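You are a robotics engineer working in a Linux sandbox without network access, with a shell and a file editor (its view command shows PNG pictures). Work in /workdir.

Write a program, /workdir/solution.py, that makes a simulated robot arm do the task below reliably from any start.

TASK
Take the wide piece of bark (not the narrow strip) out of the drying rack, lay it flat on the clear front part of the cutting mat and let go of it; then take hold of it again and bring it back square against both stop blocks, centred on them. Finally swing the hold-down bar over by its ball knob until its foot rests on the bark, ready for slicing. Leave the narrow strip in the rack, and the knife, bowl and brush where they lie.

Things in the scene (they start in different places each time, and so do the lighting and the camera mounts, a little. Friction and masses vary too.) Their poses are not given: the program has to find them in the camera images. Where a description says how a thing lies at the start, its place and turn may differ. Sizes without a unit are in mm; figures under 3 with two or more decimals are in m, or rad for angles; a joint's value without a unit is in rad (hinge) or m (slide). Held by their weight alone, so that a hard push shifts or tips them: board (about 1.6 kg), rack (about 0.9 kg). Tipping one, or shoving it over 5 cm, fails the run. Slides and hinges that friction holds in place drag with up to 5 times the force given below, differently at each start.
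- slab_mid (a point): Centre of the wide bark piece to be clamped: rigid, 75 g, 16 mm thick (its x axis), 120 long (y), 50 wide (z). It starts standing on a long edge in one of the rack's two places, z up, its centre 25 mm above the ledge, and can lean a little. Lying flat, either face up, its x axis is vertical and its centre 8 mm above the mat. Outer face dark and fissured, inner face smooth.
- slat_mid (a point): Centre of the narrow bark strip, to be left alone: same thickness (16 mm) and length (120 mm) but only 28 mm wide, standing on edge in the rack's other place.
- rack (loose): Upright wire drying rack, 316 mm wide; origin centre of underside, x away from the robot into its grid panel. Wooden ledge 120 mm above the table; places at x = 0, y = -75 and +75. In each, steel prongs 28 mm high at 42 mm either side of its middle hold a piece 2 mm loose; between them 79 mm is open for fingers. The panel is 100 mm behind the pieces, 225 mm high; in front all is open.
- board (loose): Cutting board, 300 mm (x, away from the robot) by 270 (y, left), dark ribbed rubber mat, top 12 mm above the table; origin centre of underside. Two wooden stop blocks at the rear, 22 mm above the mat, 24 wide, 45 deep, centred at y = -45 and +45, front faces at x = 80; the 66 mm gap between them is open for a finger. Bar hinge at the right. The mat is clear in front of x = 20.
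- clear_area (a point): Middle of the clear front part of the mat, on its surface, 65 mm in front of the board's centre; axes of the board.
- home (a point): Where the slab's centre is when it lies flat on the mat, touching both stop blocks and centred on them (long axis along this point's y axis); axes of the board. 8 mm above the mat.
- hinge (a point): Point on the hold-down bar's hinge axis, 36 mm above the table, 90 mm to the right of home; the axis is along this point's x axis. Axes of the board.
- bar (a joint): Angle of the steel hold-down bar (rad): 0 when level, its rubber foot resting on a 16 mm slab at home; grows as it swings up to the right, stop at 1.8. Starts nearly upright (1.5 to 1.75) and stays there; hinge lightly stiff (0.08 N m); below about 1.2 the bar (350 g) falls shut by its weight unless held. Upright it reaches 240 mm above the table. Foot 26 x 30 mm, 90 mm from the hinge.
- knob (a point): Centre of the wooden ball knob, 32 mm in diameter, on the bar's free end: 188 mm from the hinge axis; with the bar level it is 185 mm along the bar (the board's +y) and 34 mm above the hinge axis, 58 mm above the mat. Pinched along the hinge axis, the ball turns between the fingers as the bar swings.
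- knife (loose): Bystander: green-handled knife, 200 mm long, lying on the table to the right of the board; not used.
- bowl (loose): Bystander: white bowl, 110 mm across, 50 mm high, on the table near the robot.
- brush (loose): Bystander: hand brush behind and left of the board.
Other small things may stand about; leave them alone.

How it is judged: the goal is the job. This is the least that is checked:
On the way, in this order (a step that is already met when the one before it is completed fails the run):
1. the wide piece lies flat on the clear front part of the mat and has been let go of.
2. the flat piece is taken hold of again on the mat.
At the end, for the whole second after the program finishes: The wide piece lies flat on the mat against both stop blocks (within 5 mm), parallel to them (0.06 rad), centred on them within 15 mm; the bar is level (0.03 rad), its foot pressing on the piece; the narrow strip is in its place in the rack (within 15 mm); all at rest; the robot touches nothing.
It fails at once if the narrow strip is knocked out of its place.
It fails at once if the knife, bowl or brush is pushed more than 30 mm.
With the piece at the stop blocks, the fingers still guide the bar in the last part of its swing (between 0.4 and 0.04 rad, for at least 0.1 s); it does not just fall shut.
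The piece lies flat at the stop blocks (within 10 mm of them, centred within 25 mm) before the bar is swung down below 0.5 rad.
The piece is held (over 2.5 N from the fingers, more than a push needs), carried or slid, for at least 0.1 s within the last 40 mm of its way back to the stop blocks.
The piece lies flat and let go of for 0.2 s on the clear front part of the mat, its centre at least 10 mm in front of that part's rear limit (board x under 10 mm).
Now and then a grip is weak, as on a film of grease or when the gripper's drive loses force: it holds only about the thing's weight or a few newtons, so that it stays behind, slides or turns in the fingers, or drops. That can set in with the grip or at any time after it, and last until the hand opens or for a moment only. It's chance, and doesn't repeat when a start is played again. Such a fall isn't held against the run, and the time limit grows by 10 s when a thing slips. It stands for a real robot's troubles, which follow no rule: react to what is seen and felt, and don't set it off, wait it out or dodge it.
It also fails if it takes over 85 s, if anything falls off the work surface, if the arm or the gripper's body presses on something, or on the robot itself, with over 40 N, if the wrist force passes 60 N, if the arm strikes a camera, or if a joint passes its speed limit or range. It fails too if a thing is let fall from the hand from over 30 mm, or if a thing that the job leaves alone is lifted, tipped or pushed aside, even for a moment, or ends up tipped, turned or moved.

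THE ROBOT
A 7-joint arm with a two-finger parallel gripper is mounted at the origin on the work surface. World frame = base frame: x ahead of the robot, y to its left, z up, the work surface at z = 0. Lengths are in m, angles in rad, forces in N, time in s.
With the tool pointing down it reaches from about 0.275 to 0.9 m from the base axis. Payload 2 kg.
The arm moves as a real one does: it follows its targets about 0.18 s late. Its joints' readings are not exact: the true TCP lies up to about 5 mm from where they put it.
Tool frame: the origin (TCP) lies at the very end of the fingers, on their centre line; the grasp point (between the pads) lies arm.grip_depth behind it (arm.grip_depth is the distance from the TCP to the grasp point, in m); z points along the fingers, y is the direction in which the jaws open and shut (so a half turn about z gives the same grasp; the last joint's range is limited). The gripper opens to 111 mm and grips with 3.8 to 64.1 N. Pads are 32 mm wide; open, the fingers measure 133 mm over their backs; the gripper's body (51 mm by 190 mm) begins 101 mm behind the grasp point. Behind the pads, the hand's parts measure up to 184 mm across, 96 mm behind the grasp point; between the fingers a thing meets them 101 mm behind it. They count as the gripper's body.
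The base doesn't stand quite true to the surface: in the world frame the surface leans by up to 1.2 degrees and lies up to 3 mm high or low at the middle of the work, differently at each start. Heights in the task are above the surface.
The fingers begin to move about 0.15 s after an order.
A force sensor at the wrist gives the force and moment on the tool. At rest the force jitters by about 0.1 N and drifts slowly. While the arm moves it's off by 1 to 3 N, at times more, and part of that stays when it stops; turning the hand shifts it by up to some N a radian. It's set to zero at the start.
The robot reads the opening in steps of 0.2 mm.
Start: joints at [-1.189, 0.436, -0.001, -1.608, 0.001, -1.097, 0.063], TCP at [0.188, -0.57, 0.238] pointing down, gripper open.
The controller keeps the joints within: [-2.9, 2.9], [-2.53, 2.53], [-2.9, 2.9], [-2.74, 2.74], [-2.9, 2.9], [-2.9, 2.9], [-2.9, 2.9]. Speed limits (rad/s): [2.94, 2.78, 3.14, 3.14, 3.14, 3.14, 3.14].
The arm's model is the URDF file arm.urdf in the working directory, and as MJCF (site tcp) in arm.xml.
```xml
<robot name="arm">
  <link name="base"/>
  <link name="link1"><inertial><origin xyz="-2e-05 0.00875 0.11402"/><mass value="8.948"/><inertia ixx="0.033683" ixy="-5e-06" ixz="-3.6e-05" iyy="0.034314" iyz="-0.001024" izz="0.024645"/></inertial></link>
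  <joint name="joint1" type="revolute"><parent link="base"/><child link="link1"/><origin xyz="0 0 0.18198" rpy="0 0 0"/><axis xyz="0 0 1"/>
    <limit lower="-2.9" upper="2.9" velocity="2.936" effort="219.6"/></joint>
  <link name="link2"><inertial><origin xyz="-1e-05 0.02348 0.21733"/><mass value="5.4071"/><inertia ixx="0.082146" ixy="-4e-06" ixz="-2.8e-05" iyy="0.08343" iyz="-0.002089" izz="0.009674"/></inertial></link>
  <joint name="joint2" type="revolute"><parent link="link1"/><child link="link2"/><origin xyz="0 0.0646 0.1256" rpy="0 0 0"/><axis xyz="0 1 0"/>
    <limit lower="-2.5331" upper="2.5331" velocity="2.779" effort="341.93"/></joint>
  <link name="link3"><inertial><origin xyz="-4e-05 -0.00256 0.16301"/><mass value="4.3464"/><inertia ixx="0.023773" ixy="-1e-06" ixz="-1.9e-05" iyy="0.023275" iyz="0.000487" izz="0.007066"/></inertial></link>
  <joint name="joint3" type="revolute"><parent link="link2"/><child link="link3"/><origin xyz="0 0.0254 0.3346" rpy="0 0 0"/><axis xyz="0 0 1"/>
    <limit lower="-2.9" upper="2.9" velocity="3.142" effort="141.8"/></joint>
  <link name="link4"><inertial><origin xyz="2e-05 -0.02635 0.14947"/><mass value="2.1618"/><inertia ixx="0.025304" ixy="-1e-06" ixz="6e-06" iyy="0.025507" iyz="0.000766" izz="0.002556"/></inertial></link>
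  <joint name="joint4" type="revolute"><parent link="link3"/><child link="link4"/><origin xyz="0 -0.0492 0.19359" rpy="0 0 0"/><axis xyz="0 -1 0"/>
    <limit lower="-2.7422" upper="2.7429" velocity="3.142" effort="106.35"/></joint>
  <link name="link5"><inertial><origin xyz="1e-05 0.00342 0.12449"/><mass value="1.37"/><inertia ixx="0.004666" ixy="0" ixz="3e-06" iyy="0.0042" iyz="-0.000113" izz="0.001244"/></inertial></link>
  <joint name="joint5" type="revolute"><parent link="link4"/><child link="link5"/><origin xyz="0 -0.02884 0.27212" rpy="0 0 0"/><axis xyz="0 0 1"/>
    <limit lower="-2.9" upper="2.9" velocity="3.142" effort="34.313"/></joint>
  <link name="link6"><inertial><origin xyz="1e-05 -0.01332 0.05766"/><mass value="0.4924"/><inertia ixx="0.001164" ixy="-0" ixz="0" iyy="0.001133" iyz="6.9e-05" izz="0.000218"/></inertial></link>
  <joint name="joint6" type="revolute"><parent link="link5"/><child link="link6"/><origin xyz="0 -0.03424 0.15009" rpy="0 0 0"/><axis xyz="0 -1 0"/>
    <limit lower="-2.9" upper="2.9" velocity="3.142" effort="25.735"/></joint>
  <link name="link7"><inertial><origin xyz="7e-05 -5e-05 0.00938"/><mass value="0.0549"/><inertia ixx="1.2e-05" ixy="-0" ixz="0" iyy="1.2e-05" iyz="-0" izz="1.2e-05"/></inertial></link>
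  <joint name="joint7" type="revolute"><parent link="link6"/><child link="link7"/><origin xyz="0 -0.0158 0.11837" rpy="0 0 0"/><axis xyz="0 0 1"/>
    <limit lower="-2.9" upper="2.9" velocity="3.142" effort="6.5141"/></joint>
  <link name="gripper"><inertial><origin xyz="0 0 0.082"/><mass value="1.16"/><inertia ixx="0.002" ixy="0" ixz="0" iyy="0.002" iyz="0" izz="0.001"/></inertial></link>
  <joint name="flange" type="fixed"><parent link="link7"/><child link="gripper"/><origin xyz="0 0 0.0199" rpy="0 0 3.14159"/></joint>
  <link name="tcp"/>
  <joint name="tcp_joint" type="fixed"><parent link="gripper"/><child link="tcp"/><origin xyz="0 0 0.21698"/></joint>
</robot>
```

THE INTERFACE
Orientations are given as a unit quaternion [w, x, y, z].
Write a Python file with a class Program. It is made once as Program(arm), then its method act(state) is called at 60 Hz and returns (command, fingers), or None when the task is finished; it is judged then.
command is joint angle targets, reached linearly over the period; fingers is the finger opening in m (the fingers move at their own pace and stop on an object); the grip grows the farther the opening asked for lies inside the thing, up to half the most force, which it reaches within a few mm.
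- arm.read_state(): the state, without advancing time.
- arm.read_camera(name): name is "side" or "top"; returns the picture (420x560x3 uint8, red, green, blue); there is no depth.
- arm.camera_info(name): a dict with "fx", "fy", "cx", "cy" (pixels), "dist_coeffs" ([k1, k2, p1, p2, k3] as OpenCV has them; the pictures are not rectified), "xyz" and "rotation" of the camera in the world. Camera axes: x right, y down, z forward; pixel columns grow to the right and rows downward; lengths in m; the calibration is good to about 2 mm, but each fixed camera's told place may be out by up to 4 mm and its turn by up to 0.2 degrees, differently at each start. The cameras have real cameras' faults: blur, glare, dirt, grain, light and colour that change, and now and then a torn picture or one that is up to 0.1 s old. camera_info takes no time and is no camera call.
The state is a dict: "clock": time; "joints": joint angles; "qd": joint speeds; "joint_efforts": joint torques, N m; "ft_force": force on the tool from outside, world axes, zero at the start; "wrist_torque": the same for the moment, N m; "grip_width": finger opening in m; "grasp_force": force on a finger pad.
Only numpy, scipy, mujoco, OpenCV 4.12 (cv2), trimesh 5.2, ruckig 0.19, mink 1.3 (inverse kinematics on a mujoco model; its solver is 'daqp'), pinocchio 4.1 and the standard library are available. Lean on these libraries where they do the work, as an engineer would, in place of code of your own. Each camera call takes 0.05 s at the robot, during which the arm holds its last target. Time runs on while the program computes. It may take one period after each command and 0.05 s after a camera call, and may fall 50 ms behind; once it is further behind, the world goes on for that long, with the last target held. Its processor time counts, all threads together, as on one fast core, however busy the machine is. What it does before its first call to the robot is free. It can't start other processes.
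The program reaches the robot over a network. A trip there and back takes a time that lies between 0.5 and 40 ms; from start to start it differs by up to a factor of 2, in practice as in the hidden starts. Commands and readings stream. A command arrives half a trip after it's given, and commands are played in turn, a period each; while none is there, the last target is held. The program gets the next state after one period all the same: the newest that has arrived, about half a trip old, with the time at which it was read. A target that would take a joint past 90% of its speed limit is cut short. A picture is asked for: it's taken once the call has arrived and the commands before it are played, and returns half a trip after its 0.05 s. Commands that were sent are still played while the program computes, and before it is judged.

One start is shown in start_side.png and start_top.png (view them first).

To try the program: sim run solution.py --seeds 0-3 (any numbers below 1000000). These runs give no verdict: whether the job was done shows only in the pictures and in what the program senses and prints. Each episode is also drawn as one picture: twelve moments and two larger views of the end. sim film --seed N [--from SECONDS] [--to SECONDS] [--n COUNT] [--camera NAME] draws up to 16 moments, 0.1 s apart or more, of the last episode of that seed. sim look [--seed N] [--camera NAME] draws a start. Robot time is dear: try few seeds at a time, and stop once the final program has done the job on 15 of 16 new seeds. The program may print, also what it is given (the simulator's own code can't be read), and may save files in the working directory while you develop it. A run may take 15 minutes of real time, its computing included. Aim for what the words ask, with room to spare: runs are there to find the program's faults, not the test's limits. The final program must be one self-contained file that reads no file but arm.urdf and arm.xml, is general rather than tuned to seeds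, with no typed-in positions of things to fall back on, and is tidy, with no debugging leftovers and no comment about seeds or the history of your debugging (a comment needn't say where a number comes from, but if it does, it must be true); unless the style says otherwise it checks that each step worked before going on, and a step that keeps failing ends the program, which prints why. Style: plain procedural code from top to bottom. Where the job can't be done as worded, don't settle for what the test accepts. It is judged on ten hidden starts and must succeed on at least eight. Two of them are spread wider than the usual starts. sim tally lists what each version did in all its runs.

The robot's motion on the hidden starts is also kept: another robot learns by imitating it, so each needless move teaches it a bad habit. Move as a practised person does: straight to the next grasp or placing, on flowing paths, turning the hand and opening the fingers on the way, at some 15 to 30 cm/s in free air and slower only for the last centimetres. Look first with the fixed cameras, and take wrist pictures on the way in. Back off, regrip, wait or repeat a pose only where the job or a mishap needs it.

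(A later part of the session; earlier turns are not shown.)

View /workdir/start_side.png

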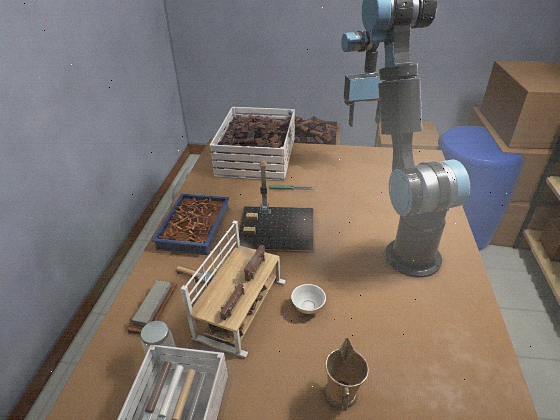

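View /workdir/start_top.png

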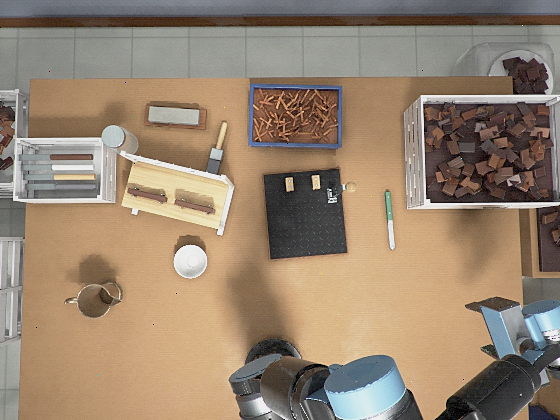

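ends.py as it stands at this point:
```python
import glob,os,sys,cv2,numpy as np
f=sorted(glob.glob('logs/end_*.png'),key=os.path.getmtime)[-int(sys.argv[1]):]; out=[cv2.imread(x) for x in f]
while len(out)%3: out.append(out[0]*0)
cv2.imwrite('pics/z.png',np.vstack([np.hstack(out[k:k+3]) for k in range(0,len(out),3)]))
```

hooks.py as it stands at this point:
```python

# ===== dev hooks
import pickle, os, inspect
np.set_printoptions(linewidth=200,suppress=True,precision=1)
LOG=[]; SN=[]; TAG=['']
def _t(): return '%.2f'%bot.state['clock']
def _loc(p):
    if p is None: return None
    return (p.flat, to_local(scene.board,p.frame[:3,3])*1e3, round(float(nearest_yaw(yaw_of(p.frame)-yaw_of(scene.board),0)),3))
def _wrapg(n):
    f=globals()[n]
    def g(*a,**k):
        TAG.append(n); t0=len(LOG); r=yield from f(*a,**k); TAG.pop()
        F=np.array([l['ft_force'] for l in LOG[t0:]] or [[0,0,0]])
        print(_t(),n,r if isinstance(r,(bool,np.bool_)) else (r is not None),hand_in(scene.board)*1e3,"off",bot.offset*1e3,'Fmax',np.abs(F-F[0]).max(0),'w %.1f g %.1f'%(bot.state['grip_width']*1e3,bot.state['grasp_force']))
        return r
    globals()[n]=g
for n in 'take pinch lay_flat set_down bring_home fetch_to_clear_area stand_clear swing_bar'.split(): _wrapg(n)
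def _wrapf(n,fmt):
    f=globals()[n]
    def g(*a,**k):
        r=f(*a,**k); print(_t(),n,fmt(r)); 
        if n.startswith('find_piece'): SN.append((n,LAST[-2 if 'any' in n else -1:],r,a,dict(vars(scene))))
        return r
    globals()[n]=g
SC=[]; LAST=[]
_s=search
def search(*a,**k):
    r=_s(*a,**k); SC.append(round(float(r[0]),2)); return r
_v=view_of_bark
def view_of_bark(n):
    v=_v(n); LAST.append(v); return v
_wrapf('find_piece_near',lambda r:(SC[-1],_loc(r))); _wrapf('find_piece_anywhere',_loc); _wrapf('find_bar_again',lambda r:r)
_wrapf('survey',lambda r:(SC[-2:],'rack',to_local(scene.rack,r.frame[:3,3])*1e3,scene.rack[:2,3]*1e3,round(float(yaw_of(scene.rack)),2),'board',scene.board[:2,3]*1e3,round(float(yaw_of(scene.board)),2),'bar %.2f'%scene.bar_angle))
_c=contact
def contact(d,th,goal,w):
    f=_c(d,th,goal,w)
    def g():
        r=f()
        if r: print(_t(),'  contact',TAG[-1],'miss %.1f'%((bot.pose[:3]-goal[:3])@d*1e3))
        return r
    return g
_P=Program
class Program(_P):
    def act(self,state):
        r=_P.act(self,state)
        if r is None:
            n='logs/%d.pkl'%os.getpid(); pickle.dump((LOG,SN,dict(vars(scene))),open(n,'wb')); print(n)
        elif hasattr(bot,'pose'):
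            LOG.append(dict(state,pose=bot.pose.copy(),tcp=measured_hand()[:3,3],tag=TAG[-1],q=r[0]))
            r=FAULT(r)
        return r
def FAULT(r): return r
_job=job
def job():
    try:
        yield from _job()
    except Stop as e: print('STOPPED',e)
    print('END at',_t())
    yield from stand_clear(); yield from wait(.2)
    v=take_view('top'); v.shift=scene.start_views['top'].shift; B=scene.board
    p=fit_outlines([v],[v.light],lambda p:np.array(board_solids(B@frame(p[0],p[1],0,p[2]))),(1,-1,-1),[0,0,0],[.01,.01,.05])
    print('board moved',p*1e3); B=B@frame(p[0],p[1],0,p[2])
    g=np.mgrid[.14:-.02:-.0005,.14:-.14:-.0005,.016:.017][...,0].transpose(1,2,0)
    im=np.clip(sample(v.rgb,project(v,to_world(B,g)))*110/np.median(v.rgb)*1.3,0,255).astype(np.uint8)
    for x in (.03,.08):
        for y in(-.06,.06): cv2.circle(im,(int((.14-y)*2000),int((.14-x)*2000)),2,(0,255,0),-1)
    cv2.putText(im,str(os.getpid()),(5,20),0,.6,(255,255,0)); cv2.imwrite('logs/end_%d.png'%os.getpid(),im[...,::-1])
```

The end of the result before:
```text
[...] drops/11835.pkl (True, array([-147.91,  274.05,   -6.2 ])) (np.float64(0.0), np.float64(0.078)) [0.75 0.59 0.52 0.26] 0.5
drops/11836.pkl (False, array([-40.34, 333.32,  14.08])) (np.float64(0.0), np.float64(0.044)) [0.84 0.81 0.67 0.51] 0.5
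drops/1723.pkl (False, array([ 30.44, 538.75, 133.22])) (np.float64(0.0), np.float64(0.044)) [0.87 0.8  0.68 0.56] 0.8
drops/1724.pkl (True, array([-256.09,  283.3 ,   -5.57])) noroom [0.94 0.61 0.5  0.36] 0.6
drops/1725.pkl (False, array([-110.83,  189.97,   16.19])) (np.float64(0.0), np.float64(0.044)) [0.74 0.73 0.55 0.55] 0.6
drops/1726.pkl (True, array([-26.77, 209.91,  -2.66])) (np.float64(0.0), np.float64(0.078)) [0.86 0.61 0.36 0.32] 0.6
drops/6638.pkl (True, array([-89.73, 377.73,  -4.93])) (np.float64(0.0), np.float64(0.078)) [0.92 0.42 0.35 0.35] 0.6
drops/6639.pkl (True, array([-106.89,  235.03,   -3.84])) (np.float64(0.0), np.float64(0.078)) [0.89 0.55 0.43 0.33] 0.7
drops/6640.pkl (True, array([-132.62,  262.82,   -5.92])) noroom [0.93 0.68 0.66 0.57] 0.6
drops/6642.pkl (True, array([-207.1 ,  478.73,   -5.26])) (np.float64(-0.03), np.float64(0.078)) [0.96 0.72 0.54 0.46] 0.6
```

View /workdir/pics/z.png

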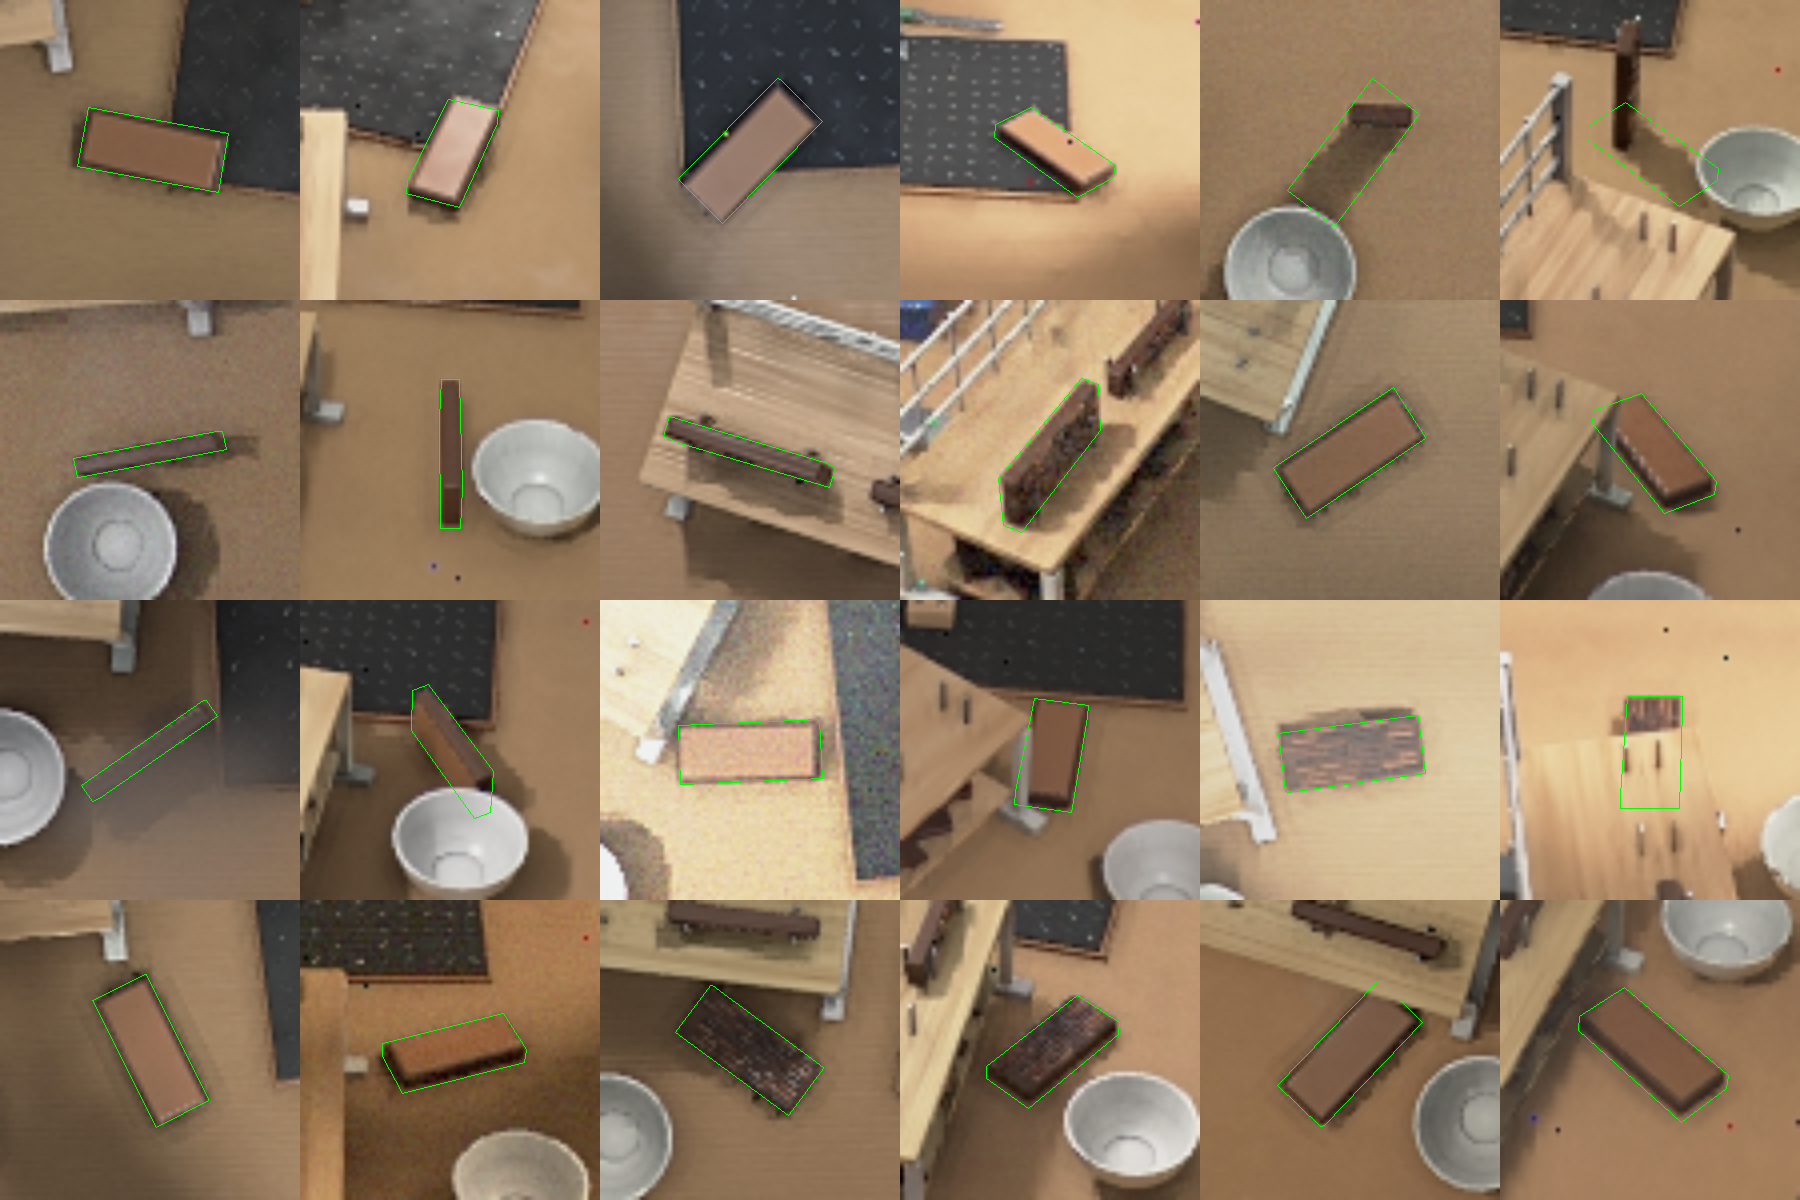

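```bash
cd /workdir; sed -i "s/find_piece_anywhere/find_lost_piece/; s/view_of_bark/new_view/; s/if n.startswith('find_piece'): SN.*/pass/" hooks.py
mk(){ (cat solution.py hooks.py fault.py; echo "STEP,DELAY='$2',$3") > $1; }
mk f3.py lay_flat 2.0; mk f2.py lay_flat 1.2; cat solution.py hooks.py > dev.py
F="grep -v -e set_down -e take -e drawn -e pinch -e printed -e stand_clear -e contact.bring -e END -e logs/"
sim run f3.py --seeds 19 | $F; sim run f2.py --seeds 4,24 | $F; sim run dev.py --seeds 27-32 | $F; python ends.py 9
```

View /workdir/pics/z.png

```bash
cd /workdir; sed -n '/^# -* moving/,$p' solution.py; awk 'length>120{print FILENAME": "FNR}' solution.py
```

```text
seed 19: ran (37.49 s, 0.68 s of it while the program computed)
  peaks (forces smoothed over 0.04 s; joint_speed as a share of its limit): {'wrist_N': 17.95, 'joint_speed': 0.49}
    0.00 survey ([0.84, 0.72], 'rack', array([ 0.4, 75.4, 25. ]), array([544.8, 248.1]), 0.16, 'board', array([ 541.1, -147.8]), -0.13, 'bar 1.59')
    8.71 lay_flat True [-75.6  58.2 121.1] off [0. 0. 0.] Fmax [ 6.9  2.7 14.3] w 22.0 g 0.0
    The grip on the piece failed; looking for the piece.
    9.34 find_piece_near (0.41, None)
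    12.12 find_lost_piece (False, array([-72.7,  53. ,  25.8]), 0.036)
    20.56   contact lay_flat miss -0.3
    22.43 lay_flat True [-65.   0.  38.] off [ 0.   0.  -0.2] Fmax [3.  2.2 5.5] w 82.7 g 0.0
    22.43 find_piece_near (0.85, (True, array([-58.4,  -1.3,   8. ]), -0.002))
    26.42 bring_home True [55.  -0.   6.5] off [-6.8  0.9 -0.3] Fmax [4.2 2.4 2.3] w 74.7 g 0.0
    26.42 find_piece_near (0.81, (True, array([58.6, -2.3,  8. ]), 0.058))
    31.70   contact swing_bar miss -0.0
    31.70 swing_bar True [54.9 94.6 44. ] off [-6.8  0.9 -0.3] Fmax [3.8 4.7 7.3] w 31.3 g 10.4
    Done: the wide piece is clamped at the stop blocks.
    board moved [-0.1  0.1  2.6]
1 run
seed 4: ran (36.63 s, 0.84 s of it while the program computed)
  peaks (forces smoothed over 0.04 s; joint_speed as a share of its limit): {'wrist_N': 25.67, 'joint_speed': 0.31}
    0.00 survey ([0.8, 0.68], 'rack', array([  0.7, -74.2,  25. ]), array([508.5, 231.4]), 0.12, 'board', array([ 517.8, -179.6]), 0.14, 'bar 1.73')
    7.15 lay_flat True [-27.7 138.3 165. ] off [0. 0. 0.] Fmax [6.8 4.8 3.9] w 22.0 g 0.0
    The grip on the piece failed; looking for the piece.
    7.78 find_piece_near (0.33, None)
    10.47 find_lost_piece (True, array([-144.8,  297.1,   -5.3]), 0.7)
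    20.93 fetch_to_clear_area True [-64.9  -0.    5.3] off [0. 0. 0.] Fmax [ 3.2  7.  29.7] w 74.7 g 0.0
    20.93 find_piece_near (0.88, (True, array([-65.9,  -5.4,   8. ]), 0.013))
    25.20 bring_home True [55.  -0.4  6.5] off [-0.2 -0.   0. ] Fmax [5.3 2.1 3. ] w 74.7 g 0.0
    25.20 find_piece_near (0.9, (True, array([55.7,  1. ,  8. ]), 0.01))
    31.04   contact swing_bar miss -0.9
    31.04 swing_bar True [56.7 95.4 43.1] off [-0.2 -0.   0. ] Fmax [5.3 4.8 5.2] w 31.3 g 10.4
    Done: the wide piece is clamped at the stop blocks.
    board moved [ -0.1   0.1 -10.3]
seed 24: ran (38.5 s, 0.66 s of it while the program computed)
  peaks (forces smoothed over 0.04 s; joint_speed as a share of its limit): {'wrist_N': 15.34, 'joint_speed': 0.34}
    0.00 survey ([0.88, 0.76], 'rack', array([-0.6, 74.4, 25. ]), array([477.1, 298.2]), -0.26, 'board', array([ 564. , -214.4]), 0.0, 'bar 1.64')
    7.78 lay_flat True [-114.2  381.3  191. ] off [0. 0. 0.] Fmax [4.9 3.6 2.8] w 22.0 g 0.0
    The grip on the piece failed; looking for the piece.
    8.41 find_piece_near (0.33, None)
    11.58 find_lost_piece (True, array([-205.8,  477.3,   -5.3]), 0.805)
    22.98 fetch_to_clear_area True [-65.1  29.8   8.1] off [0. 0. 0.] Fmax [ 5.1 12.8  6.5] w 74.7 g 0.0
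    22.98 find_piece_near (0.87, (True, array([-65.8,  -3.3,   8. ]), 0.0))
    27.37 bring_home True [55.  -0.3  6.5] off [-0.6 -0.  -0. ] Fmax [5.4 1.7 2.5] w 74.7 g 0.0
    27.37 find_piece_near (0.88, (True, array([57. , -0.6,  8. ]), 0.004))
    32.82   contact swing_bar miss -0.2
    32.82 swing_bar True [55.  96.3 43.8] off [-0.6 -0.  -0. ] Fmax [3.5 5.1 8. ] w 31.3 g 10.4
    Done: the wide piece is clamped at the stop blocks.
    board moved [ 0.1 -0.1  2. ]
2 run
seed 27: ran (26.39 s, 0.29 s of it while the program computed)
  peaks (forces smoothed over 0.04 s; joint_speed as a share of its limit): {'wrist_N': 15.86, 'joint_speed': 0.47}
    0.00 survey ([0.84, 0.61], 'rack', array([ 0.2, 76.3, 25. ]), array([448.2, 154. ]), -0.06, 'board', array([ 521.8, -256.7]), -0.05, 'bar 1.82')
    9.38   contact lay_flat miss -2.0
    11.25 lay_flat True [-65.  -0.  38.] off [ 0.   0.  -1.4] Fmax [ 6.   5.2 14. ] w 83.2 g 0.0
    11.25 find_piece_near (0.83, (True, array([-61.6,  -3.8,   8. ]), 0.014))
    15.32 bring_home True [55.  -0.4  6.5] off [-3.1  0.2 -1.4] Fmax [3.4 2.1 8. ] w 75.2 g 0.0
    15.32 find_piece_near (0.78, (True, array([59.6,  0.5,  8. ]), 0.052))
    20.94   contact swing_bar miss 1.4
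    20.94 swing_bar True [55.2 94.5 45.4] off [-3.1  0.2 -1.4] Fmax [4.6 6.7 7.9] w 31.3 g 10.3
    Done: the wide piece is clamped at the stop blocks.
    board moved [-0.2  0.  -0.3]
seed 28: ran (26.3 s, 0.29 s of it while the program computed)
  peaks (forces smoothed over 0.04 s; joint_speed as a share of its limit): {'wrist_N': 16.03, 'joint_speed': 0.5}
    0.00 survey ([0.86, 0.69], 'rack', array([ -0. , -72.2,  25. ]), array([405.4, 369.2]), 0.54, 'board', array([ 577.4, -102. ]), -0.14, 'bar 1.52')
    9.17   contact lay_flat miss 0.6
    11.03 lay_flat True [-65.  -0.  38.] off [0.  0.  0.4] Fmax [ 6.6  3.1 12.9] w 82.7 g 0.0
    11.03 find_piece_near (0.79, (True, array([-61.6,  -4.5,   8. ]), 0.025))
    15.12 bring_home True [55.  -0.2  6.5] off [-2.6  0.4  0.4] Fmax [3.  1.3 2.2] w 74.7 g 0.0
    15.12 find_piece_near (0.75, (True, array([59.7, -0.5,  8. ]), 0.062))
    20.27   contact swing_bar miss -0.4
    20.27 swing_bar True [55.1 94.8 43.6] off [-2.6  0.4  0.4] Fmax [5.  4.5 4.6] w 31.3 g 10.4
    Done: the wide piece is clamped at the stop blocks.
    board moved [ 0. -0.  3.]
seed 29: ran (32.06 s, 0.88 s of it while the program computed)
  peaks (forces smoothed over 0.04 s; joint_speed as a share of its limit): {'wrist_N': 17.89, 'joint_speed': 0.47}
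    0.00 survey ([0.86, 0.76], 'rack', array([-0.3, 75.8, 25. ]), array([416.5, 231.9]), -0.57, 'board', array([ 503.5, -155. ]), -0.07, 'bar 1.52')
    9.62   contact lay_flat miss 3.2
    11.49 lay_flat True [-65.   0.  38.] off [0.  0.  2.2] Fmax [ 9.6  5.9 20.1] w 82.7 g 0.0
    11.49 find_piece_near (0.44, None)
    14.29 find_lost_piece (True, array([-63. ,  -0.1,   8.5]), 0.014)
    20.99 bring_home True [55.  0.  7.] off [-0.2  0.   2.2] Fmax [4.5 3.2 9.2] w 74.7 g 0.0
    20.99 find_piece_near (0.8, (True, array([59.3,  2.1,  8. ]), 0.039))
    26.35   contact swing_bar miss -1.8
    26.35 swing_bar True [55.8 96.8 42.2] off [-0.2  0.   2.2] Fmax [ 4.4  4.3 10.7] w 31.3 g 10.4
    Done: the wide piece is clamped at the stop blocks.
    board moved [-0.   0.1  0.4]
seed 30: ran (32.98 s, 0.34 s of it while the program computed)
  peaks (forces smoothed over 0.04 s; joint_speed as a share of its limit): {'wrist_N': 16.99, 'joint_speed': 0.47}
    0.00 survey ([0.79, 0.74], 'rack', array([ -0.2, -74.4,  25. ]), array([458.1, 333.7]), -0.22, 'board', array([ 523.2, -241.5]), -0.07, 'bar 1.75')
    6.58 lay_flat True [-118.8  485.3  187.1] off [0. 0. 0.] Fmax [2.9 4.  3.3] w 10.8 g 0.0
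    The grip on the piece failed; looking for the piece.
    7.21 find_piece_near (0.62, (False, array([-118.4,  495. ,  133. ]), -0.155))
    9.83 lay_flat True [-118.9  486.   187.1] off [0. 0. 0.] Fmax [1.2 1.2 3.9] w 10.8 g 0.0
    The grip on the piece failed; looking for the piece.
    10.47 find_piece_near (0.62, (False, array([-118.6,  495. ,  133. ]), -0.159))
    16.00   contact lay_flat miss 0.3
    17.87 lay_flat True [-65.   0.  38.] off [0.  0.  0.2] Fmax [ 6.9  2.7 12.8] w 82.7 g 0.0
    17.87 find_piece_near (0.86, (True, array([-64.5,  -7.6,   8. ]), 0.012))
    21.90 bring_home True [55.  -0.4  6.5] off [-2.7  0.2  0.2] Fmax [3.9 1.2 2.4] w 74.7 g 0.0
    21.90 find_piece_near (0.8, (True, array([57.2, -3.3,  8. ]), 0.039))
    27.48   contact swing_bar miss -0.3
    27.48 swing_bar True [54.6 95.1 43.7] off [-2.7  0.2  0.2] Fmax [6.  5.8 5.1] w 31.3 g 10.5
    Done: the wide piece is clamped at the stop blocks.
    board moved [ 0.6  0.4 -1.2]
seed 31: ran (25.5 s, 0.26 s of it while the program computed)
  peaks (forces smoothed over 0.04 s; joint_speed as a share of its limit): {'wrist_N': 15.7, 'joint_speed': 0.48}
    0.00 survey ([0.85, 0.68], 'rack', array([ -0.5, -75.8,  25. ]), array([424.1, 238.7]), -0.05, 'board', array([ 538.6, -159. ]), -0.01, 'bar 1.68')
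    8.45   contact lay_flat miss -0.2
    10.32 lay_flat True [-65.   0.  38.] off [ 0.   0.  -0.1] Fmax [ 4.8  4.4 15. ] w 82.7 g 0.0
    10.32 find_piece_near (0.83, (True, array([-65.1,  -4. ,   8. ]), 0.001))
    14.29 bring_home True [55.  -0.3  6.5] off [-3.6  0.  -0.2] Fmax [4.7 1.7 2.1] w 74.7 g 0.0
    14.29 find_piece_near (0.74, (True, array([54., -1.,  8.]), -0.019))
    19.79   contact swing_bar miss -0.5
    19.79 swing_bar True [54.9 95.2 43.5] off [-3.6  0.  -0.2] Fmax [5.5 5.9 7.2] w 31.3 g 10.3
    Done: the wide piece is clamped at the stop blocks.
    board moved [ 0.1 -0.3  0.5]
seed 32: ran (27.12 s, 0.37 s of it while the program computed)
  peaks (forces smoothed over 0.04 s; joint_speed as a share of its limit): {'wrist_N': 17.9, 'joint_speed': 0.44}
    0.00 survey ([0.84, 0.56], 'rack', array([-0.4, 75.7, 25. ]), array([403.1, 338.9]), -0.21, 'board', array([ 488.2, -194.8]), 0.1, 'bar 1.53')
    10.40   contact lay_flat miss 3.4
    12.27 lay_flat True [-65.  -0.  38.] off [0.  0.  2.4] Fmax [10.   5.9 17.6] w 82.1 g 0.0
    12.27 find_piece_near (0.88, (True, array([-67.3,  -4.1,   8. ]), 0.017))
    16.28 bring_home True [55.  -0.2  6.5] off [-2.  -0.2  2.4] Fmax [4.5 1.7 2.8] w 74.1 g 0.0
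    16.28 find_piece_near (0.85, (True, array([56. ,  2.5,  8. ]), 0.004))
    21.64   contact swing_bar miss -1.1
    21.64 swing_bar True [55.4 95.9 42.9] off [-2.  -0.2  2.4] Fmax [4.8 3.3 9.8] w 31.3 g 10.3
    Done: the wide piece is clamped at the stop blocks.
    board moved [ 0.1 -0.  -0.8]
6 run
```

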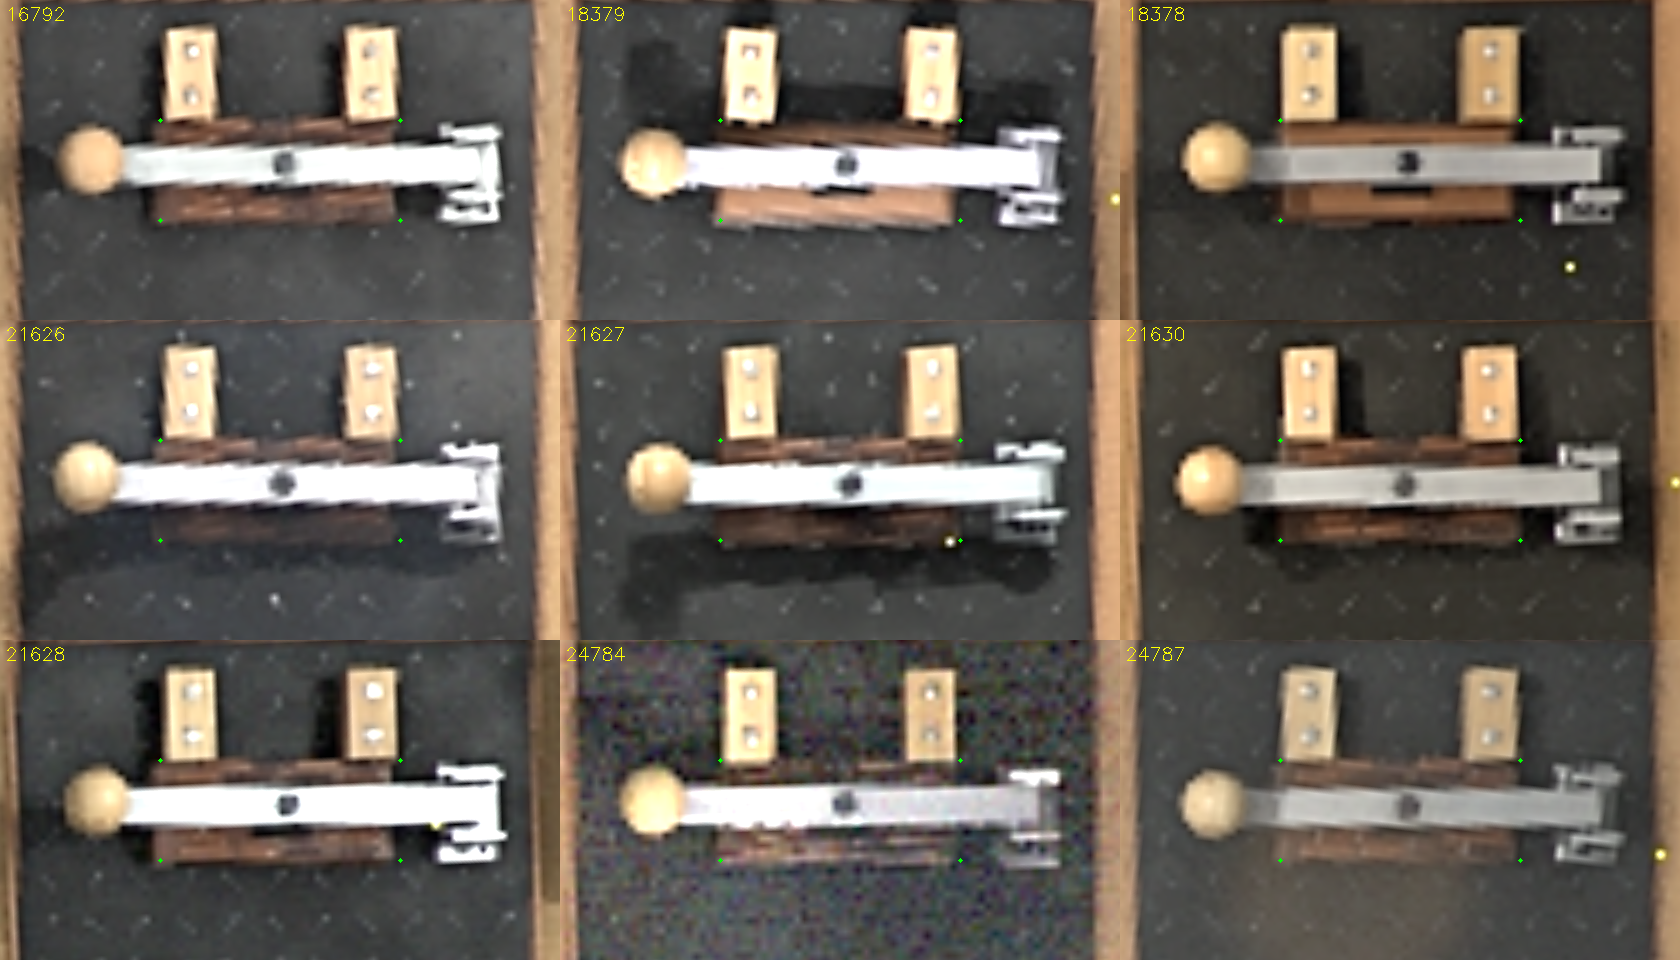

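```text
# ---------------------------------------------------------------- moving

def connect(arm):
    model = mujoco.MjModel.from_xml_path("arm.xml")
    bot.arm, bot.target, bot.measured = arm, mink.Configuration(model), mink.Configuration(model)
    bot.hand_task = mink.FrameTask("tcp", "site", position_cost=1.0, orientation_cost=0.5)
    bot.elbow_task = mink.PostureTask(model, cost=[0, 0, 0.02, 0, 0, 0, 0])
    bot.elbow_task.set_target(np.zeros(7))
    bot.offset = np.zeros(3)        # from where the cameras put a point to where the arm finds it


def measured_hand():
    bot.measured.update(bot.state["joints"])
    return bot.measured.get_transform_frame_to_world("tcp", "site").as_matrix()


def command(pose):
    bot.pose = np.array(pose)
    T = frame(*pose[:5])
    T[:3, :3] = T[:3, :3] @ HAND_DOWN
    bot.hand_task.set_target(mink.SE3.from_matrix(T))
    for _ in range(2):
        step = mink.solve_ik(bot.target, [bot.hand_task, bot.elbow_task], 1.0, "daqp", 1e-6)
        bot.target.integrate_inplace(step, 1.0)
    return bot.target.q.copy(), float(pose[5])


def pose_at(T, point, opening, tilt=0.0):
    """The hand at a point of a frame, its jaws along the frame's x axis."""
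    return np.r_[to_world(T, point) + bot.offset, yaw_of(T), tilt, opening]


def hand_in(T):
    """The commanded fingertip position in a frame that the cameras have found."""
    return to_local(T, bot.pose[:3] - bot.offset)


def shifted(displacement=(0, 0, 0), opening=None):
    """The present commanded pose, displaced or with another opening."""
    return np.r_[bot.pose[:3] + displacement, bot.pose[3:5], bot.pose[5] if opening is None else opening]


def plan(legs, blend):
    """Poses, one per period, through the legs (pose, speed), with corners rounded over blend seconds."""
    poses, times = [bot.pose], [0.0]
    for pose, speed in legs:
        change = np.abs(pose - poses[-1])
        times.append(times[-1] + max(np.linalg.norm(change[:3]) / speed, change[3:5].max() / TURN_RATE,
                                     change[5] / FINGER_RATE, 1e-3))
        poses.append(pose)
    n = int(blend / DT)
    window = np.hanning(n + 2)[1:-1]
    clock = np.arange(1 - n, times[-1] / DT + n) * DT
    return np.transpose([np.convolve(np.interp(clock, times, column), window / window.sum(), "valid")
                         for column in np.transpose(poses)])


def move(legs, blend=0.4, until=lambda: False, settle=0.0):
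    """Follow the legs and let the arm catch up for settle seconds; True if until() cut that short."""
    path = list(plan(legs, blend))
    for pose in path + path[-1:] * int(settle / DT):
        yield command(pose)
        if until():
            return True
    return False


def wait(seconds):
    for _ in range(int(seconds / DT)):
        yield command(bot.pose)


def contact(direction, threshold, goal, within):
    """A test for a sudden push along direction near the goal. It stops the hand where it is.

    The sensor's offset wanders with the motion, so the force is compared with its own recent past.
    """
    history = []

    def touched():
        history.append(bot.state["ft_force"] @ direction)
        here = measured_hand()[:3, 3]
        if len(history) < 12 or np.linalg.norm(here - goal[:3]) > within:
            return False
        if history[-1] - np.median(history[-30:-8]) < threshold:
            return False
        bot.pose[:3] = here + 0.0003 * direction
        return True
    return touched


def holds(size):
    return abs(bot.state["grip_width"] - size) < 0.005


def pinch(size, squeeze, rate):
    """Grip a thing of known size; True if it is held. A grip that feels weak is opened and taken once more."""
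    opening = bot.pose[5]
    if (yield from close_fingers(size, squeeze, rate)):
        return True
    if not holds(size):
        return False
    yield from move([(shifted(opening=opening), FAST)], 0.1, settle=0.2)
    return (yield from close_fingers(size, squeeze, rate))


def close_fingers(size, squeeze, rate):
    """Close on a thing of known size; True if it is gripped properly.

    If one finger meets the thing first and it resists, the hand steps over to centre on it.
    """
    jaw, shut = frame(*bot.pose[:5])[:3, 0], size - squeeze
    rest, centred, overdue = bot.state["ft_force"] @ jaw, False, 0.0
    while overdue < 0.45:
        push, slack = bot.state["ft_force"] @ jaw - rest, bot.state["grip_width"] - size
        rest += 0.05 * push
        if not centred and abs(push) > 2.0 and bot.state["grasp_force"] > 0.5 and 0.003 < slack < 0.025:
            bot.pose, centred = shifted(jaw * np.sign(push) * 0.4 * slack, size + slack / 2), True
            yield from wait(0.15)
        yield command(shifted(opening=max(bot.pose[5] - rate * DT, shut)))
        if bot.pose[5] <= shut:
            overdue += DT
            if slack < 0.001 and bot.state["grasp_force"] > GRIPPED:
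                return holds(size)
    return False


# ---------------------------------------------------------------- the steps of the job

def choose_grip(piece, height, gap):
    """The frame and opening of the most central grip that keeps the hand clear of the rack and the board's fittings."""
    x, y, z = piece.frame[:3, 3]
    yaw = nearest_yaw(yaw_of(piece.frame), yaw_of(scene.board))
    if yaw - np.arctan2(y, x) > 1.3:        # beyond the last joint's range: the same grip, half a turn back
        yaw -= np.pi
    body = list(itertools.product(np.linspace(-0.095, 0.095, 20), np.linspace(-0.026, 0.026, 5),
                                  np.linspace(0.108, 0.2, 19)))
    obstacles = [(scene.rack, shape) for shape in [LEDGE, PANEL] + PRONGS]
    obstacles += [(scene.board, shape) for shape in BLOCKS + [RAISED_BAR, BOARD]]
    obstacles += [(scene.strip, (0, (THICK, LENGTH, NARROW)))]
    offsets = (0, 0.015, -0.015, 0.03, -0.03, 0.045, -0.045)
    for opening, offset in itertools.product(piece.size[0] + np.array([gap, gap / 2]), offsets):
        fingers = list(itertools.product([side * (opening / 2 + out) for side in (-1, 1) for out in (0, 0.011)],
                                         np.linspace(-0.016, 0.016, 9), np.linspace(0, 0.11, 23)))
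        T = frame(x, y, z - piece.size[2] / 2 + height, yaw) @ frame(0, offset, 0)
        hand = to_world(T, fingers + body)
        if not any((np.abs(to_local(F, hand) - centre) < np.array(size) / 2 + 0.002).all(1).any()
                   for F, (centre, size) in obstacles):
            return T, opening
    raise Stop("there is no room for the fingers where the wide piece lies")


def route_to(above):
    """Legs to a pose: up and across from close by, otherwise over the top of the bar and the rack."""
    if np.linalg.norm(above[:2] - bot.pose[:2]) < 0.06:
        return [(shifted(max(above[2] - bot.pose[2], 0) * UP), 0.15), (above, 0.15)]
    legs = []
    for share, height in ((0.0 if bot.pose[2] < 0.2 else 0.4, TRAVEL_HEIGHT), (1.0, TRAVEL_HEIGHT - 0.045)):
        pose = bot.pose + share * (above - bot.pose)
        pose[2] = max(pose[2], height)
        legs.append((pose, FAST))
    return legs + [(above, FAST)]


def take(piece):
    """Grip the piece across its x axis from above; return the grip's frame, or None if there is no good grip."""
    across, _, tall = piece.size
    in_the_open = lies_in_clear_area(piece)
    height = FLAT_GRIP if piece.flat else EDGE_GRIP
    grip, opening = choose_grip(piece, height, WIDE_GAP if in_the_open else GAP)
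    goal = pose_at(grip, (0, 0, 0), opening - 0.006)
    legs = route_to(pose_at(grip, (0, 0, tall - height + 0.012), opening))
    if in_the_open:
        legs += [(pose_at(grip, (0, 0, 0.003), opening), 0.07), (goal, 0.012)]
    else:
        legs += [(goal, 0.012 if piece.flat else 0.07)]
    if (yield from move(legs, 0.4, contact(UP, 5.0, goal, 0.03))):
        yield from move([(shifted(0.002 * UP), 0.05)], 0.1)
    held = yield from pinch(across, FIRM, 0.12 if piece.flat else 0.04)
    return grip if held else None


def way_out(grip, goal):
    """Legs that lift the piece over the prongs or blocks and, from the ledge, past the rack's right end."""
    lifted = shifted(0.055 * UP)
    legs = [(lifted, 0.13)]
    if to_local(scene.rack, grip[:3, 3])[2] > 0:
        start, end = to_local(scene.rack, [lifted[:3], goal[:3]])
        share = np.clip((-0.23 - start[1]) / min(end[1] - start[1], -1e-3), 0, 1)
        x, y, _ = start + share * (end - start)
        past = to_world(scene.rack, (min(x, 0.01), y, start[2]))
        legs.append((np.r_[past, lifted[3] + share * (goal[3] - lifted[3]), lifted[4:]], FAST))
    return legs


def lay_flat(piece):
    """Carry a standing piece to the clear area, lean it over on its lower edge and let it down on a finger.

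    Returns where the piece should be now.
    """
    grip = yield from take(piece)
    if grip is None:
        return piece
    closed = bot.pose[5]
    edge = CLEAR_AREA - [WIDE / 2, 0, THICK / 2]
    tips = edge + to_world(frame(0, 0, 0, 0, LEAN), (-THICK / 2, 0, EDGE_GRIP))

    def leaning(height, back=0.0, opening=closed):
        return pose_at(scene.board, tips + [back, 0, height], opening, LEAN)

    touched = contact(UP, 4.0, leaning(0), 0.03)
    swooping = pose_at(scene.board, tips + [0, 0.02, 0.065], closed, 0.8 * LEAN)
    legs = way_out(grip, leaning(0)) + [(swooping, FAST), (leaning(0.024), 0.2), (leaning(0.007), 0.06),
                                        (leaning(-0.008), 0.02)]
    yield from move(legs, 0.4, lambda: not holds(THICK) or touched(), settle=0.1)
    if not holds(THICK):
        return piece
    bot.offset = bot.offset + UP * np.clip(0.7 * (hand_in(scene.board)[2] - tips[2]), -0.003, 0.004)
    height = hand_in(scene.board)[2] - tips[2]
    ajar = THICK + 0.011
    yield from move([(leaning(height, 0, ajar), 0.05), (leaning(height, 0.034, ajar), 0.06),
                     (leaning(height + 0.015, 0.040, ajar), 0.1),
                     (pose_at(scene.board, CLEAR_AREA + 0.03 * UP, WIDE + WIDE_GAP), 0.15)], 0.3)
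    return piece_at(scene.board @ frame(*CLEAR_AREA), flat=True)


def set_down(height):
    """Lower the lying piece until the mat takes its weight or the fingertips are at a height above it, and let go."""
    goal = shifted((height - hand_in(scene.board)[2]) * UP)
    yield from move([(goal, 0.01)], 0.1, contact(UP, 4.0, goal, 0.03))
    yield from move([(shifted(opening=WIDE + GAP), 0.1)], 0.1, settle=0.15)


def fetch_to_clear_area(piece):
    """Bring a piece that has fallen flat elsewhere to the clear area; return where it should be now."""
    grip = yield from take(piece)
    if grip is None:
        return piece
    along = to_local(grip, piece.frame[:3, 3])[1]

    def above_mat(height):
        return pose_at(scene.board, (CLEAR_AREA[0], -along, FLAT_GRIP + height), bot.pose[5])

    legs = way_out(grip, above_mat(0)) + [(above_mat(0.05), FAST), (above_mat(0.02), 0.1), (above_mat(0.01), 0.03)]
    if (yield from move(legs, until=lambda: not holds(WIDE))):
        return piece
    yield from set_down(FLAT_GRIP - 0.004)
    return piece_at(scene.board @ frame(*CLEAR_AREA), flat=True)


def bring_home(piece):
    """Carry the lying piece just above the mat until it meets the stop blocks; return where it should be now."""
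    grip = yield from take(piece)
    if grip is None:
        return piece
    closed, height, forward = bot.pose[5], hand_in(scene.board)[2], scene.board[:3, 0]

    def short_of_stops(gap):
        return pose_at(scene.board, (HOME[0] - gap, 0, height + 0.0035), closed)

    def slipping():
        return not holds(WIDE) or bot.state["grasp_force"] < GRIPPED / 2

    touched = contact(-forward, 2.5, short_of_stops(0), 0.02)
    legs = [(shifted(0.0035 * UP), 0.04), (short_of_stops(0.022), 0.18), (short_of_stops(0.006), 0.07),
            (short_of_stops(-0.014), 0.022)]
    stopped = yield from move(legs, 0.3, lambda: slipping() or touched(), settle=0.15)
    scene.stops_felt = stopped and not slipping()
    if scene.stops_felt:
        bot.offset = bot.offset + forward * (hand_in(scene.board)[0] - HOME[0])
    yield from set_down(height + 0.0005)
    return piece_at(scene.board @ frame(*hand_in(scene.board)[:2], HOME[2]), flat=True)


def stand_clear():
    """Lift the hand and take it aside so that both cameras see the whole work."""
    rise = shifted(max(TRAVEL_HEIGHT - bot.pose[2], 0) * UP)
    yield from move([(rise, FAST), (np.r_[ASIDE, bot.pose[5]], FAST)], settle=0.15)


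def knob_pose(angle, opening, lift=0.0):
    return pose_at(scene.board, on_bar(angle) + (lift - KNOB_GRIP) * UP, opening)


def swing_bar(angle):
    """Pinch the knob and guide the bar down from an angle.

    Returns whether the fingers stayed on the knob into the last part of the swing,
    and whether the foot was felt to land with the bar level.
    """
    opening = KNOB_SIZE + GAP
    goal = knob_pose(angle, opening - 0.008)
    if bot.pose[2] < 0.1:       # from the piece, the open fingers rise along either side of the bar
        beside = pose_at(scene.board, HOME + [0, -0.025, 0.14], opening)
        legs = [(shifted(0.03 * UP), 0.2), (beside, FAST), (goal, 0.2)]
    else:
        legs = route_to(knob_pose(angle, opening, 0.04)) + [(goal, 0.08)]
    yield from move(legs, settle=0.05)
    rest = bot.state["ft_force"].copy()
    if not (yield from pinch(KNOB_SIZE, LIGHT, 0.04)):
        return False, False

    closed, level, give = bot.pose[5], knob_pose(0, 0), np.zeros(3)
    centring = np.r_[bot.pose[:3] - goal[:3], 0, 0, 0]
    raised = max(angle, 0.3)        # a bar that has fallen shut is lifted again and set down gently
    stages = ((angle, raised, 0.12), (raised, 0.18, 0.18), (0.18, 0.035, 0.07), (0.035, -0.06, 0.016))
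    legs = [(knob_pose(a, closed) + centring, speed)
            for first, last, speed in stages for a in np.linspace(first, last, 20)[1:]]
    hinge, axis = to_world(scene.board, HINGE) + bot.offset, scene.board[:3, 0]
    landed, highest, guided, empty = contact(UP, 4.5, level, 0.03), 0.0, False, 0
    for pose in plan(legs, 0.35):
        # The hinge decides the path: yield slowly to any force along the bar or along the hinge axis.
        spoke = np.cross(axis, np.cross(pose[:3] + KNOB_GRIP * UP - hinge, axis))
        for direction in (spoke / np.linalg.norm(spoke), axis):
            push = (bot.state["ft_force"] - rest) @ direction
            give += direction * np.clip(push - np.clip(push, -3.0, 3.0), -8.0, 8.0) * 0.0012 * DT
        yield command(pose + np.r_[give, 0, 0, 0])
        empty = empty + 1 if bot.state["grasp_force"] < 0.3 else 0
        if empty > 3:
            break
        height = measured_hand()[2, 3] - level[2]
        highest = max(highest, height)
        guided = height < 0.025 and highest > 0.04
        if landed() and guided:
            return True, abs(height) < 0.006
    return guided, False


def job():
    piece = survey()
    yield bot.state["joints"], bot.state["grip_width"]
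    hand = measured_hand()
    bot.target.update(bot.state["joints"])
    bot.pose = np.r_[hand[:3, 3], np.arctan2(hand[1, 1], hand[0, 1]), 0, bot.state["grip_width"]]

    # The piece. After every step the cameras find it again, and how it lies decides the next step.
    laid = False
    for _ in range(TRIES + 2):
        scene.stops_felt = False
        if not piece.flat:
            expected = yield from lay_flat(piece)
        elif lies_in_clear_area(piece) or laid and lined_up_with_stops(piece, 0.15):
            laid = True
            expected = yield from bring_home(piece)
        else:
            expected = yield from fetch_to_clear_area(piece)
        if bot.pose[5] < piece.size[0]:
            print("The grip on the piece failed; looking for the piece.")
            yield from move([(shifted(opening=piece.size[0] + GAP), FAST)], 0.1, settle=0.3)
        just_laid = expected.flat and not piece.flat
        piece = find_piece_near(expected)
        if piece is None:
            last_place = bot.pose[:3].copy()
            yield from stand_clear()
            piece = find_lost_piece(last_place)
        elif just_laid:
            miss = to_local(piece.frame, expected.frame[:3, 3])[0]
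            bot.offset = bot.offset + scene.board[:3, 0] * np.clip(0.7 * miss, -0.007, 0.007)
        if scene.stops_felt and lined_up_with_stops(piece, 0.005):
            break
    else:
        raise Stop("the wide piece could not be brought to the stop blocks")

    # The bar.
    angle = scene.bar_angle
    for _ in range(TRIES):
        guided, level = yield from swing_bar(angle)
        yield from move([(shifted(opening=KNOB_SIZE + GAP), 0.1), (shifted(0.06 * UP, KNOB_SIZE + GAP), 0.18)],
                        0.25, settle=0.2)
        if not level:
            print("The bar was not felt to land; looking for the knob.")
            yield from stand_clear()
            angle = find_bar_again()
            level = abs(angle) < 0.06
        if guided and level:
            print("Done: the wide piece is clamped at the stop blocks.")
            return
    raise Stop("the bar could not be guided down onto the piece")


class Program:
    def __init__(self, arm):
        connect(arm)
        self.steps = job()

    def act(self, state):
        bot.state = state
        try:
            return next(self.steps, None)
        except Stop as reason:
            print(f"Stopped: {reason}.")
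            return None
solution.py: 379
```

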